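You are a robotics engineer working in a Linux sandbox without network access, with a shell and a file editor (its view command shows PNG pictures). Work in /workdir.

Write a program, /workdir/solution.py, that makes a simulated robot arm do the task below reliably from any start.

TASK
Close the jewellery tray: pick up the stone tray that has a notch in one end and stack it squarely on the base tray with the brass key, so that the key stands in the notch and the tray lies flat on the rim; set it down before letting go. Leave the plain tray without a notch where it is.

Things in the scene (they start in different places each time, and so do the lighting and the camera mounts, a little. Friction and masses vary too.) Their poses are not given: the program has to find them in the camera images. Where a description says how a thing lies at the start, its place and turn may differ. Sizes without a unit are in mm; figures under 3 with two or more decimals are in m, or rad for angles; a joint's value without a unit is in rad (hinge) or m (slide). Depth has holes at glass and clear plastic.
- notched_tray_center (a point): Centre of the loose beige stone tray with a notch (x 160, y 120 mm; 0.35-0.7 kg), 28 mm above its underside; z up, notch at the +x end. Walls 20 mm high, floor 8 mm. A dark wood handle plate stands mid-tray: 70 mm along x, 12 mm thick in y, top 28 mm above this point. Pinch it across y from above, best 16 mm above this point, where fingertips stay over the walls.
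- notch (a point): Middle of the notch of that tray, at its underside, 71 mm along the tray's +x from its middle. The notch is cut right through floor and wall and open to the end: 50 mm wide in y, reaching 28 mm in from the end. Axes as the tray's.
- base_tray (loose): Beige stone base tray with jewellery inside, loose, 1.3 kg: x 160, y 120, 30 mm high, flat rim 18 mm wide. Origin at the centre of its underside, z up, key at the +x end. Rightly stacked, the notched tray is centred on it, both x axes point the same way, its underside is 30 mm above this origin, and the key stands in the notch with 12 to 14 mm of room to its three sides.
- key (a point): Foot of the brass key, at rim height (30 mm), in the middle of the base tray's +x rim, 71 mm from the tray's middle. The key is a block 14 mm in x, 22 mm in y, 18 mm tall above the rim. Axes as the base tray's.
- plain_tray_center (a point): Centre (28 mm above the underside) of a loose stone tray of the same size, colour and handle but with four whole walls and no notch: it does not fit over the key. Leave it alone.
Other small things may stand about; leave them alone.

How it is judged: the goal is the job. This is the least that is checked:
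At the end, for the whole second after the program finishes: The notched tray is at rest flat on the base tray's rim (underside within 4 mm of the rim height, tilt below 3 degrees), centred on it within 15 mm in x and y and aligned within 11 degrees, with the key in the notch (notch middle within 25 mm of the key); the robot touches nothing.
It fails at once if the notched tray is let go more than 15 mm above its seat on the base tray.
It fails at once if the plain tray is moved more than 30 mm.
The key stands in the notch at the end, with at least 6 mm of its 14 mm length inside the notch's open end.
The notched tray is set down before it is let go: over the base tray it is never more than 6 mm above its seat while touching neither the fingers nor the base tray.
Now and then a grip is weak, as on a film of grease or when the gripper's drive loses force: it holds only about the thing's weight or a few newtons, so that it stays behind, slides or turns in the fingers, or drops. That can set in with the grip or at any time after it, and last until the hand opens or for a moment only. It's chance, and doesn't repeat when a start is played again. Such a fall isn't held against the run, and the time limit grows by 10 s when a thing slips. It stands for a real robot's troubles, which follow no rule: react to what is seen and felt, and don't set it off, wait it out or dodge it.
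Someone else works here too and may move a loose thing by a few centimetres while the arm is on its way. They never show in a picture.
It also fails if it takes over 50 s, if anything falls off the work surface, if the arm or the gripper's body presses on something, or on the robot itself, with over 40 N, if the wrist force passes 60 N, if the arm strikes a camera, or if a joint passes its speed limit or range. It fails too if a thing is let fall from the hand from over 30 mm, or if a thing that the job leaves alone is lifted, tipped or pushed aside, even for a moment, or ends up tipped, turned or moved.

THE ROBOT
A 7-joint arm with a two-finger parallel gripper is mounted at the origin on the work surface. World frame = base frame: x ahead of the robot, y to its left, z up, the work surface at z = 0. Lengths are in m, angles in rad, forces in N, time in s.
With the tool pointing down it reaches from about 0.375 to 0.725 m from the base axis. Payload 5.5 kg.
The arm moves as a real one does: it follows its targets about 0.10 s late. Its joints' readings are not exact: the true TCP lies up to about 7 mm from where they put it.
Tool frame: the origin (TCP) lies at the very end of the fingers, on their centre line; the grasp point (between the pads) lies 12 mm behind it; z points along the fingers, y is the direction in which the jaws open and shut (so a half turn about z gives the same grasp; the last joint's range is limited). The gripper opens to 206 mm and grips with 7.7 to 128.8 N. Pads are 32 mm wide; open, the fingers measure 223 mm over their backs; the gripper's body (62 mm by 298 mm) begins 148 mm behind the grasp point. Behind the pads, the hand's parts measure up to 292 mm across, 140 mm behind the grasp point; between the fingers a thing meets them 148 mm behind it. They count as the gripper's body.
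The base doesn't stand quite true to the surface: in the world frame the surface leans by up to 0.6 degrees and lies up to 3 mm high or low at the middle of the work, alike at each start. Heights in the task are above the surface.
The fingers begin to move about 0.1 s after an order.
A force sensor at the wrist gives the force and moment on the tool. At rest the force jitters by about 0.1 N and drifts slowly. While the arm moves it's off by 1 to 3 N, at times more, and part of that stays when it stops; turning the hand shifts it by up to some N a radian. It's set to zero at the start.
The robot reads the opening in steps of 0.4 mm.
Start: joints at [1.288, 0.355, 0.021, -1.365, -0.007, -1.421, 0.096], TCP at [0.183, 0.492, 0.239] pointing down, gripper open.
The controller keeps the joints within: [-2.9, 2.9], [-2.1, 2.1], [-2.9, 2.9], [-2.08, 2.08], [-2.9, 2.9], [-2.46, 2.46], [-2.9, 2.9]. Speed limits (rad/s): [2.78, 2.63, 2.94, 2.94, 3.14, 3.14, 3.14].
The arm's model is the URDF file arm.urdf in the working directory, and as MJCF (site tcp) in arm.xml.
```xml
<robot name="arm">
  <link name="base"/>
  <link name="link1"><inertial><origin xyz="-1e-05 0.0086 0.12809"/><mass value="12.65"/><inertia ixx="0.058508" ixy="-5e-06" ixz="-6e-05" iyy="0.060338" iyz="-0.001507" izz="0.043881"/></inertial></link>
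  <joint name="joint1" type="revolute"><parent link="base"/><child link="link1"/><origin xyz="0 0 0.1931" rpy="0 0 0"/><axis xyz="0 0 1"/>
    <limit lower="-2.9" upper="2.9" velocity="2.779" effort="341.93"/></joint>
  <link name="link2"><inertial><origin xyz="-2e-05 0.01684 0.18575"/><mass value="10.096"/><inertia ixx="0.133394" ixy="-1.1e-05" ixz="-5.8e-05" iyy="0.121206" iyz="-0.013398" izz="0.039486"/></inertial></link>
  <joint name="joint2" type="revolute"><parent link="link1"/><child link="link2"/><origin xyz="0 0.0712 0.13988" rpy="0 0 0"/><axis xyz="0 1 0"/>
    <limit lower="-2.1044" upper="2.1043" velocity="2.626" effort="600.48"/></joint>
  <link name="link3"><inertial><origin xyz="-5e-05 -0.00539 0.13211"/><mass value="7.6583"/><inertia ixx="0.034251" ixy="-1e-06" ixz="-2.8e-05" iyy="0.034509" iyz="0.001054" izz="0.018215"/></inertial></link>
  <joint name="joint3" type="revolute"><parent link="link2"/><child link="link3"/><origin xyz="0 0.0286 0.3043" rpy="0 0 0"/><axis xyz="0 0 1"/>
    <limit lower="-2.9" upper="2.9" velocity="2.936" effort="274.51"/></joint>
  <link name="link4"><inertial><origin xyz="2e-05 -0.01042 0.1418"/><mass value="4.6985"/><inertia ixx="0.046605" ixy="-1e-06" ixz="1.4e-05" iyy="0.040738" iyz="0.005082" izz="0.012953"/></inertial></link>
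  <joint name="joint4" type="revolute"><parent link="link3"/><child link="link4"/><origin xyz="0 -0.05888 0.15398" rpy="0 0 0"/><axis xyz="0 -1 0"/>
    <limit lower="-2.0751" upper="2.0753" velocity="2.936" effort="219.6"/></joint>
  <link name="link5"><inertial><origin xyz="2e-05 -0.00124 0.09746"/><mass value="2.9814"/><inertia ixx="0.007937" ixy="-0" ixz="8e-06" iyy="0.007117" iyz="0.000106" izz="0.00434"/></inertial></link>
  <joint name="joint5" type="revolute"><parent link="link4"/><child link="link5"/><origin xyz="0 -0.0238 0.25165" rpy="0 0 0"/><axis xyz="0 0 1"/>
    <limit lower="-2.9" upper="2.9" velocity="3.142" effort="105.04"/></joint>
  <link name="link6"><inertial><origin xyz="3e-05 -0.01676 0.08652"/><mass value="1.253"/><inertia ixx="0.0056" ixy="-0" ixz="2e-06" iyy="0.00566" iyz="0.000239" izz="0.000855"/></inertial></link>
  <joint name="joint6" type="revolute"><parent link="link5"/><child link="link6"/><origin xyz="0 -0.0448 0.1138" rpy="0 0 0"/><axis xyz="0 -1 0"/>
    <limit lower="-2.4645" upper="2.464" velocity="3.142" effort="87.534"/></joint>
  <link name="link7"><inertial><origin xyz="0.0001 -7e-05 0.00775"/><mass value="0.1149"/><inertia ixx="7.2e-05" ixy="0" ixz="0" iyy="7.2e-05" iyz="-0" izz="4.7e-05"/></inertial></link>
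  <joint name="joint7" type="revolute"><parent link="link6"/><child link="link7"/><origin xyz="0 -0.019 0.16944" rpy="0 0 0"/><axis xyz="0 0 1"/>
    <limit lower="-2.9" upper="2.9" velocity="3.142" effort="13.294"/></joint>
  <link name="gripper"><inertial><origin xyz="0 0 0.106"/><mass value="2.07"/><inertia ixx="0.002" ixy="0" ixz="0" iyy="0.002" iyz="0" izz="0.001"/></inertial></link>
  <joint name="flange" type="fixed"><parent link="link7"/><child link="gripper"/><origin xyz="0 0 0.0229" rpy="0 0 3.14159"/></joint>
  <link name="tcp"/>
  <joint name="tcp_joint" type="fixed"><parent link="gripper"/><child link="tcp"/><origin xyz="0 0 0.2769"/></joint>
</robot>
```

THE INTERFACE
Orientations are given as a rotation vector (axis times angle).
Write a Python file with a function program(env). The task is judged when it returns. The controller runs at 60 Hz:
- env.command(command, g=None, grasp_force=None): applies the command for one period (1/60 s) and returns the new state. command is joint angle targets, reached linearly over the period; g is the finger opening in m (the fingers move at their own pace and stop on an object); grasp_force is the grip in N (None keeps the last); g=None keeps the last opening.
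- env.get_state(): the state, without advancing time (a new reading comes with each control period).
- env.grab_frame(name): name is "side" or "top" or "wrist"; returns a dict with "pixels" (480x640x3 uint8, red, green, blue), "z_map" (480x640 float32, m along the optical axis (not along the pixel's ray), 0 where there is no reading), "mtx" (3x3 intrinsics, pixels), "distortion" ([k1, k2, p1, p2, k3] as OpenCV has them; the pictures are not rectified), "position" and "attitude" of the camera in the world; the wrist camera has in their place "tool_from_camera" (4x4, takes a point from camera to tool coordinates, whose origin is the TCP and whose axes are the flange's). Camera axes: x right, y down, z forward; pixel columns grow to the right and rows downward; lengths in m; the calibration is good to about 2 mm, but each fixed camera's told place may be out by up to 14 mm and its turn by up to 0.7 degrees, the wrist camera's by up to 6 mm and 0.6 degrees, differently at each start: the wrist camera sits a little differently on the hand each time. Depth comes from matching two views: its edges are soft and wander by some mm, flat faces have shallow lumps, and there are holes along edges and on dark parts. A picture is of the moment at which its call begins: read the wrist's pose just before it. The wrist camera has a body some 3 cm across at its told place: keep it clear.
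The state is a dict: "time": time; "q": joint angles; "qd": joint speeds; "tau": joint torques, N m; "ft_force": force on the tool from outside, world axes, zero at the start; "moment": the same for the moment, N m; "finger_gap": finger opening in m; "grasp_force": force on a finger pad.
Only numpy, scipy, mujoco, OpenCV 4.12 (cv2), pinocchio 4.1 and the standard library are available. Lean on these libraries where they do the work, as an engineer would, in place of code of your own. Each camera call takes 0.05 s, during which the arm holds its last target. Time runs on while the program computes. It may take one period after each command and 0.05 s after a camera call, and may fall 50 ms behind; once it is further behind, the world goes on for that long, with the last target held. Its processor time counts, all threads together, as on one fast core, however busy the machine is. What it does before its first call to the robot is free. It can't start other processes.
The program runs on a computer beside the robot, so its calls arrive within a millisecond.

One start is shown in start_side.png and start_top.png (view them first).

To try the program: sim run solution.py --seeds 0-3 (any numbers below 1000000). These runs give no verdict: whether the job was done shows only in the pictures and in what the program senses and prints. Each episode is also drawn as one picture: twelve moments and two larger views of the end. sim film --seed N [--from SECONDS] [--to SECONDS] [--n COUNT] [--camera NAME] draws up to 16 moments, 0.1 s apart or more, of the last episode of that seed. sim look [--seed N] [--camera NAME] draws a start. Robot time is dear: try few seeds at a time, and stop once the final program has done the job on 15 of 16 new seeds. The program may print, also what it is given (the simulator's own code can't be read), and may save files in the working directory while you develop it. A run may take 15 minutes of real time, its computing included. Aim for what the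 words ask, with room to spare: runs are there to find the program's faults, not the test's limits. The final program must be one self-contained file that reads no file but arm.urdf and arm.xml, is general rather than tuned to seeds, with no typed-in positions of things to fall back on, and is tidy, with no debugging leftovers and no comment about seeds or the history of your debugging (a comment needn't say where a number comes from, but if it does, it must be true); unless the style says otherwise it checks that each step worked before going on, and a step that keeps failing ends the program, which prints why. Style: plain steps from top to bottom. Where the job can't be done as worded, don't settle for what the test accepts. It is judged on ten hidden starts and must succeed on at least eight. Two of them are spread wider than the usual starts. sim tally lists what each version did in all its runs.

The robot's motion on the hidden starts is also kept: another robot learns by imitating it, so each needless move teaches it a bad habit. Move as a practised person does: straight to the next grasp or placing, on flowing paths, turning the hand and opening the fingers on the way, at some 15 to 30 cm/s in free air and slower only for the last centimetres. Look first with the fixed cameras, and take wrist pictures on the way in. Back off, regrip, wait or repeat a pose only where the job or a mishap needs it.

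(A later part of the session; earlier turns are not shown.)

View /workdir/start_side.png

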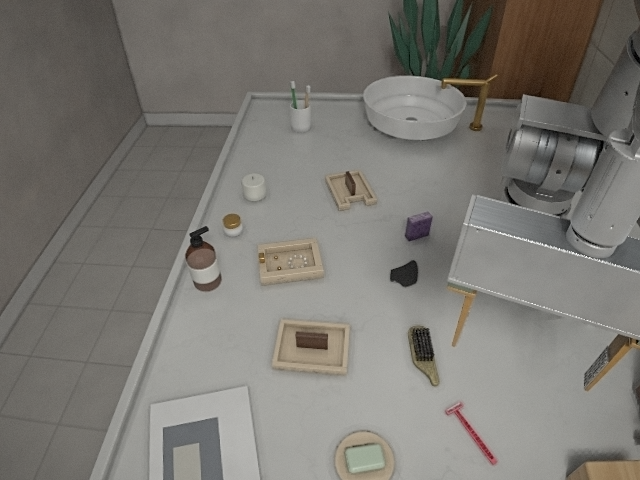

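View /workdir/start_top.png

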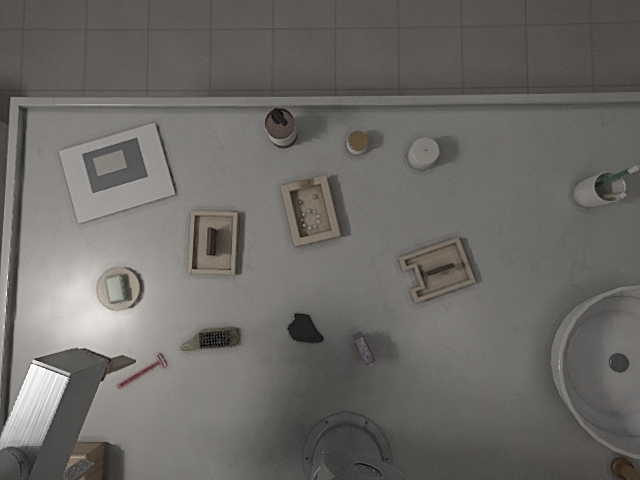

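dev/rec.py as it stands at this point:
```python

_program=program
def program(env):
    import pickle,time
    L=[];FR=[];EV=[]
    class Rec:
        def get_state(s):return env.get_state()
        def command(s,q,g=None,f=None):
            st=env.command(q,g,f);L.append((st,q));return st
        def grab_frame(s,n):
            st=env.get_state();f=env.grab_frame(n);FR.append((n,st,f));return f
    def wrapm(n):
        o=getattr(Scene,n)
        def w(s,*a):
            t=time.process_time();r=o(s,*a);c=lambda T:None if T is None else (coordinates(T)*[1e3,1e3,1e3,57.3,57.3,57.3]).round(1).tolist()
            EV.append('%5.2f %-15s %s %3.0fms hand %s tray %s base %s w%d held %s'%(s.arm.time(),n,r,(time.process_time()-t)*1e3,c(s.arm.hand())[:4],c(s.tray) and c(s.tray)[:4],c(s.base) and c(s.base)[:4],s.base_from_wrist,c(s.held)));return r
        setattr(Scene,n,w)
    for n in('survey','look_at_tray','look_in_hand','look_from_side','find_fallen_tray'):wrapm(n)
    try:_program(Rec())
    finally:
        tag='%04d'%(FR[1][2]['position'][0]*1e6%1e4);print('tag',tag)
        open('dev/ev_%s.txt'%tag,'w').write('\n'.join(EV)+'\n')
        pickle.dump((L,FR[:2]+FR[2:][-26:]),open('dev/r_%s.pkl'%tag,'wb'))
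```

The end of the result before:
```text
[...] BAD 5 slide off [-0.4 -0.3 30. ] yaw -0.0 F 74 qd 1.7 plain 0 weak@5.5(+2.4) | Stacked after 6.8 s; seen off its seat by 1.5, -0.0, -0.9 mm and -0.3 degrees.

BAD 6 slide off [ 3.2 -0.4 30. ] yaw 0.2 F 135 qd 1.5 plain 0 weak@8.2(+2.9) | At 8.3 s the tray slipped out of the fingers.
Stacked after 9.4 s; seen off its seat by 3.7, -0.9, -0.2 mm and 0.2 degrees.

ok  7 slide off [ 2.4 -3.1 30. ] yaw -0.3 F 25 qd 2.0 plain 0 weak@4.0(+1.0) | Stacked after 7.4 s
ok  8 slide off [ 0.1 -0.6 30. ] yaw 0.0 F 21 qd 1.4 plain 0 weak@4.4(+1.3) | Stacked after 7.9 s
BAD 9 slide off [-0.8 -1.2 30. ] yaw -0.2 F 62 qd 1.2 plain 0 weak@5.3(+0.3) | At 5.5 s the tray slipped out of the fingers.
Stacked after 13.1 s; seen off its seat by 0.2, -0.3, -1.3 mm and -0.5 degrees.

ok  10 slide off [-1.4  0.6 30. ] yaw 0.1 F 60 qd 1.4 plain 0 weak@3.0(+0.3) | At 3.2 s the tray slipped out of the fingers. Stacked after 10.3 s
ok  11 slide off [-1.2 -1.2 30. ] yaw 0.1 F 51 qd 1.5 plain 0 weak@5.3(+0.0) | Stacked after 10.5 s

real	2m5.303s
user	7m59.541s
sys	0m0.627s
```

```bash
cd /workdir; cat > dev/v3.py <<'E'
import sys;sys.path.insert(0,'.')
import pickle,numpy as np,cv2,mujoco
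m=mujoco.MjModel.from_xml_path('arm.xml');d=mujoco.MjData(m)
def fk(q):
    d.qpos[:]=q;mujoco.mj_kinematics(m,d);return d.site_xpos[0].copy()
ims=[]
for tag in sys.argv[1:]:
    L,FR=pickle.load(open('dev/r_%s.pkl'%tag,'rb'))
    t=np.array([l[0]['time'] for l in L]);P=np.array([fk(l[0]['q']) for l in L]);C=np.array([fk(l[1]) for l in L]);F=np.array([l[0]['ft_force'] for l in L])
    def plot(Y,title):
        im=np.full((200,1600,3),255,np.uint8);lo,hi=Y.min(),Y.max()
        for k in range(Y.shape[1]):cv2.polylines(im,[np.c_[t/t[-1]*1590,195-(Y[:,k]-lo)/(hi-lo)*180].astype(np.int32)],False,[(0,0,255),(0,150,0),(255,0,0),(0,0,0)][k%4])
        cv2.putText(im,'%s %s %.3f..%.3f T=%.1f'%(tag,title,lo,hi,t[-1]),(5,15),0,.5,(0,0,0));return im
    V=np.linalg.norm(np.gradient(P,t,axis=0),axis=1)
    ims+=[plot(np.c_[V,P[:,2]],'speed,z'),plot(F,'F')]
    k=np.linalg.norm(F,axis=1).argmax();print(tag)
    for i in range(k-12,k+10):print('%.2f z %.1f cmd %.1f'%(t[i],P[i,2]*1e3,C[i,2]*1e3),F[i].round(1),L[i][0]['moment'].round(2),L[i][0]['finger_gap'])
cv2.imwrite('dev/a.png',np.vstack(ims))
E
python3 dev/v3.py 9962 1746 0099; cat dev/ev_9962.txt | tail -6
```

View /workdir/dev/a.png

View /workdir/pics/film_11_0.png

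```text
9962
7.23 z 75.0 cmd 72.9 [-2.   0.5 -4.6] [-0.03  0.04  0.01] 0.011847
7.25 z 74.7 cmd 72.6 [-2.1  0.3 -4.8] [-0.04  0.03  0.01] 0.011847
7.27 z 74.4 cmd 72.3 [-2.2  0.3 -4.6] [-0.04  0.03 -0.  ] 0.011847
7.28 z 74.1 cmd 72.0 [-1.9  0.1 -4.6] [-0.05  0.05  0.01] 0.011847
7.30 z 73.7 cmd 71.7 [-2.   0.1 -4.6] [-0.05  0.03  0.01] 0.011847
7.32 z 73.4 cmd 71.4 [-1.9  0.2 -4.6] [-0.05  0.04  0.  ] 0.011847
7.33 z 73.1 cmd 71.1 [-2.  -0.  -4.7] [-0.05  0.04  0.01] 0.011847
7.35 z 72.8 cmd 70.8 [-1.8  0.1 -4.4] [-0.06  0.05 -0.  ] 0.011847
7.37 z 72.5 cmd 70.5 [-2.   0.2 -4.5] [-0.06  0.04  0.  ] 0.011847
7.38 z 72.1 cmd 70.2 [-2.7  0.6 -2.5] [-0.09  0.06  0.03] 0.011847
7.40 z 71.8 cmd 69.9 [-2.3  1.6  2.7] [-0.16 -0.03  0.02] 0.011847
7.42 z 71.5 cmd 69.6 [-2.7  2.5  6.1] [-0.1   0.01 -0.02] 0.011847
7.48 z 71.1 cmd 71.5 [-9.   5.9 55.8] [ 1.1   2.02 -0.01] 0.011847
7.50 z 71.1 cmd 71.5 [-8.4  6.9 55.2] [ 1.42  1.88 -0.01] 0.011847
7.52 z 71.1 cmd 71.5 [-7.7  6.8 53. ] [ 1.38  1.63 -0.01] 0.011847
7.53 z 71.1 cmd 71.5 [-7.2  6.  52. ] [ 1.12  1.48 -0.01] 0.011847
7.55 z 71.1 cmd 71.5 [-6.9  4.7 51.3] [ 0.74  1.4  -0.02] 0.011847
7.57 z 71.1 cmd 71.5 [-6.6  3.9 50.7] [ 0.55  1.33 -0.  ] 0.011847
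7.58 z 70.9 cmd 71.5 [-3.7  1.  -1. ] [ 0.1   0.33 -0.  ] 0.012924
7.60 z 70.9 cmd 71.5 [-5.4 -0.2 -1.9] [-0.07  0.45  0.01] 0.014719
7.62 z 70.9 cmd 71.5 [1.8 0.1 3.2] [-0.02 -0.39  0.  ] 0.017232
7.63 z 70.9 cmd 71.5 [-4.5  0.4 -1.5] [0.01 0.32 0.  ] 0.020463
1746
14.63 z 70.4 cmd 68.4 [-6.2  3.5 -3.8] [ 0.    0.01 -0.1 ] 0.011847
14.65 z 70.1 cmd 68.1 [-6.3  3.3 -3.6] [ 0.    0.01 -0.1 ] 0.011847
14.67 z 69.8 cmd 67.8 [-6.2  3.4 -3.6] [-0.01 -0.01 -0.09] 0.011847
14.68 z 69.5 cmd 67.5 [-6.3  3.4 -3.6] [-0.    0.   -0.09] 0.011847
14.70 z 69.2 cmd 67.2 [-6.1  3.4 -3.6] [ 0.   -0.   -0.08] 0.011847
14.72 z 68.8 cmd 66.9 [-6.4  3.4 -3.6] [ 0.01 -0.   -0.08] 0.011847
14.73 z 68.5 cmd 66.6 [-7.4  3.7 -2. ] [ 0.02  0.03 -0.09] 0.011847
14.75 z 68.2 cmd 66.3 [-7.5  3.9  1.8] [-0.01 -0.04 -0.08] 0.011847
14.77 z 68.0 cmd 66.0 [-8.1  4.4  5.2] [-0.12 -0.01 -0.13] 0.011847
14.83 z 67.1 cmd 68.0 [-8.8  6.2 12.5] [ 0.12  0.28 -0.14] 0.011847
14.85 z 67.0 cmd 68.0 [-11.3   6.2  27.4] [ 0.33  1.07 -0.11] 0.011847
14.87 z 67.0 cmd 68.0 [-12.2   8.1  30.4] [ 0.78  1.22 -0.13] 0.011847
14.88 z 67.1 cmd 68.0 [-12.4   8.9  31. ] [ 0.94  1.32 -0.14] 0.011847
14.90 z 67.1 cmd 68.0 [-12.5   9.5  30.6] [ 1.15  1.3  -0.15] 0.011847
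14.92 z 67.1 cmd 68.0 [-12.5   9.5  30.6] [ 1.13  1.32 -0.11] 0.011847
14.93 z 67.0 cmd 68.0 [-5.8  3.5  0.5] [ 0.05 -0.02 -0.1 ] 0.012924
14.95 z 66.9 cmd 68.0 [-9.   2.  -2.6] [-0.13  0.32 -0.1 ] 0.014719
14.97 z 67.0 cmd 68.0 [-4.4  4.1  2.7] [ 0.08 -0.23 -0.09] 0.017232
14.98 z 67.0 cmd 68.0 [-6.5  3.5  0. ] [ 0.01  0.03 -0.1 ] 0.020463
15.00 z 67.0 cmd 68.0 [-7.1  2.9 -0.9] [-0.03  0.11 -0.1 ] 0.024053
15.02 z 67.0 cmd 68.0 [-5.4  3.5  1.4] [ 0.06 -0.11 -0.08] 0.027643
15.03 z 66.9 cmd 68.0 [-6.5  3.3 -0.1] [ 0.01  0.04 -0.08] 0.031592
0099
4.56 z 37.7 cmd 37.4 [-2.5 -0.1 -0.9] [-0.03 -0.   -0.02] 0.054209
4.58 z 37.4 cmd 37.4 [-2.7  0.2 -0.6] [-0.02 -0.01 -0.03] 0.052055
4.59 z 37.1 cmd 37.4 [-2.8 -0.1 -0.6] [-0.02 -0.   -0.01] 0.049542
4.61 z 37.0 cmd 37.4 [-2.8 -0.5 -0.4] [-0.03  0.02 -0.02] 0.046311
4.62 z 36.9 cmd 37.4 [-2.8 -0.3 -0.4] [-0.02  0.01 -0.03] 0.042721
4.64 z 36.9 cmd 37.4 [-2.6 -0.3 -0. ] [-0.04  0.   -0.02] 0.039131
4.66 z 36.9 cmd 37.4 [-2.4 -0.4  0.6] [-0.05 -0.03 -0.03] 0.035182
4.67 z 36.9 cmd 37.4 [-2.6 -0.3  0.2] [-0.05 -0.02 -0.03] 0.031233
4.69 z 36.9 cmd 37.4 [-2.6 -0.4  0.2] [-0.02 -0.01 -0.03] 0.027284
4.71 z 36.9 cmd 37.4 [-2.5 -0.4  0.4] [-0.04 -0.02 -0.01] 0.022976
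4.72 z 36.9 cmd 37.4 [-2.6 -0.3  0.1] [-0.03 -0.02 -0.04] 0.019027
4.74 z 36.9 cmd 37.4 [-2.6 -0.3  0.1] [-0.03 -0.01 -0.03] 0.014719
4.76 z 36.9 cmd 37.4 [-11.9  -7.3   4.6] [-1.05  1.65  0.06] 0.011847
4.78 z 36.9 cmd 37.4 [-3.   2.2  4. ] [ 0.69  0.23 -0.05] 0.011847
4.79 z 36.9 cmd 37.4 [-2.5 -1.1 -0.2] [-0.35  0.06 -0.03] 0.011847
4.81 z 36.9 cmd 37.4 [-2.5  0.  -0.4] [-0.04  0.05 -0.03] 0.011847
4.83 z 36.9 cmd 37.5 [-2.4  0.5 -0.2] [ 0.16 -0.02 -0.02] 0.011847
4.84 z 36.9 cmd 37.6 [-2.5  0.2 -0.2] [ 0.04  0.05 -0.03] 0.011847
4.86 z 36.9 cmd 37.8 [-2.3  0.4 -0.2] [ 0.11 -0.   -0.04] 0.011847
4.88 z 36.9 cmd 38.1 [-2.4  0.1 -0.2] [ 0.06  0.04 -0.04] 0.011847
4.89 z 36.9 cmd 38.5 [-2.4  0.2 -0.2] [ 0.11  0.01 -0.01] 0.011847
4.91 z 36.9 cmd 39.1 [-2.4  0.3 -0.2] [ 0.08  0.03 -0.02] 0.011847
 5.55 look_in_hand    True  49ms hand [540.9, -151.7, 130.3, 23.2] tray [541.1, -151.1, 98.1, -156.7] base [546.8, -6.3, 10.2, -90.4] w1 held [0.2, 0.6, -32.2, -179.9, 0.2, -0.2]
 5.93 look_from_side  True  73ms hand [545.3, -73.0, 134.3, 58.9] tray [545.1, -75.8, 102.3, -122.6] base [546.8, -6.3, 10.2, -90.4] w1 held [0.2, 0.6, -32.2, -179.9, 0.2, -0.2]
 6.38 look_from_side  True  60ms hand [551.1, -9.1, 112.8, 88.4] tray [550.9, -9.6, 82.1, -91.8] base [546.8, -6.3, 10.2, -90.4] w1 held [0.2, 0.6, -32.2, -179.9, 0.2, -0.2]
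 7.42 look_in_hand    True  19ms hand [547.6, -6.5, 71.5, 89.5] tray [547.1, -6.2, 39.3, -90.2] base [546.8, -6.3, 10.2, -90.4] w1 held [0.3, 0.5, -32.2, -179.7, 0.1, 0.2]
 8.50 look_at_tray    True  28ms hand [549.5, -6.4, 140.4, 89.5] tray [546.9, -7.7, 39.5, -90.3] base [546.8, -6.3, 10.2, -90.4] w1 held None
 8.55 look_from_side  False  43ms hand [548.9, -6.4, 140.5, 89.5] tray [546.9, -7.7, 39.5, -90.3] base [546.8, -6.3, 10.2, -90.4] w1 held None
```

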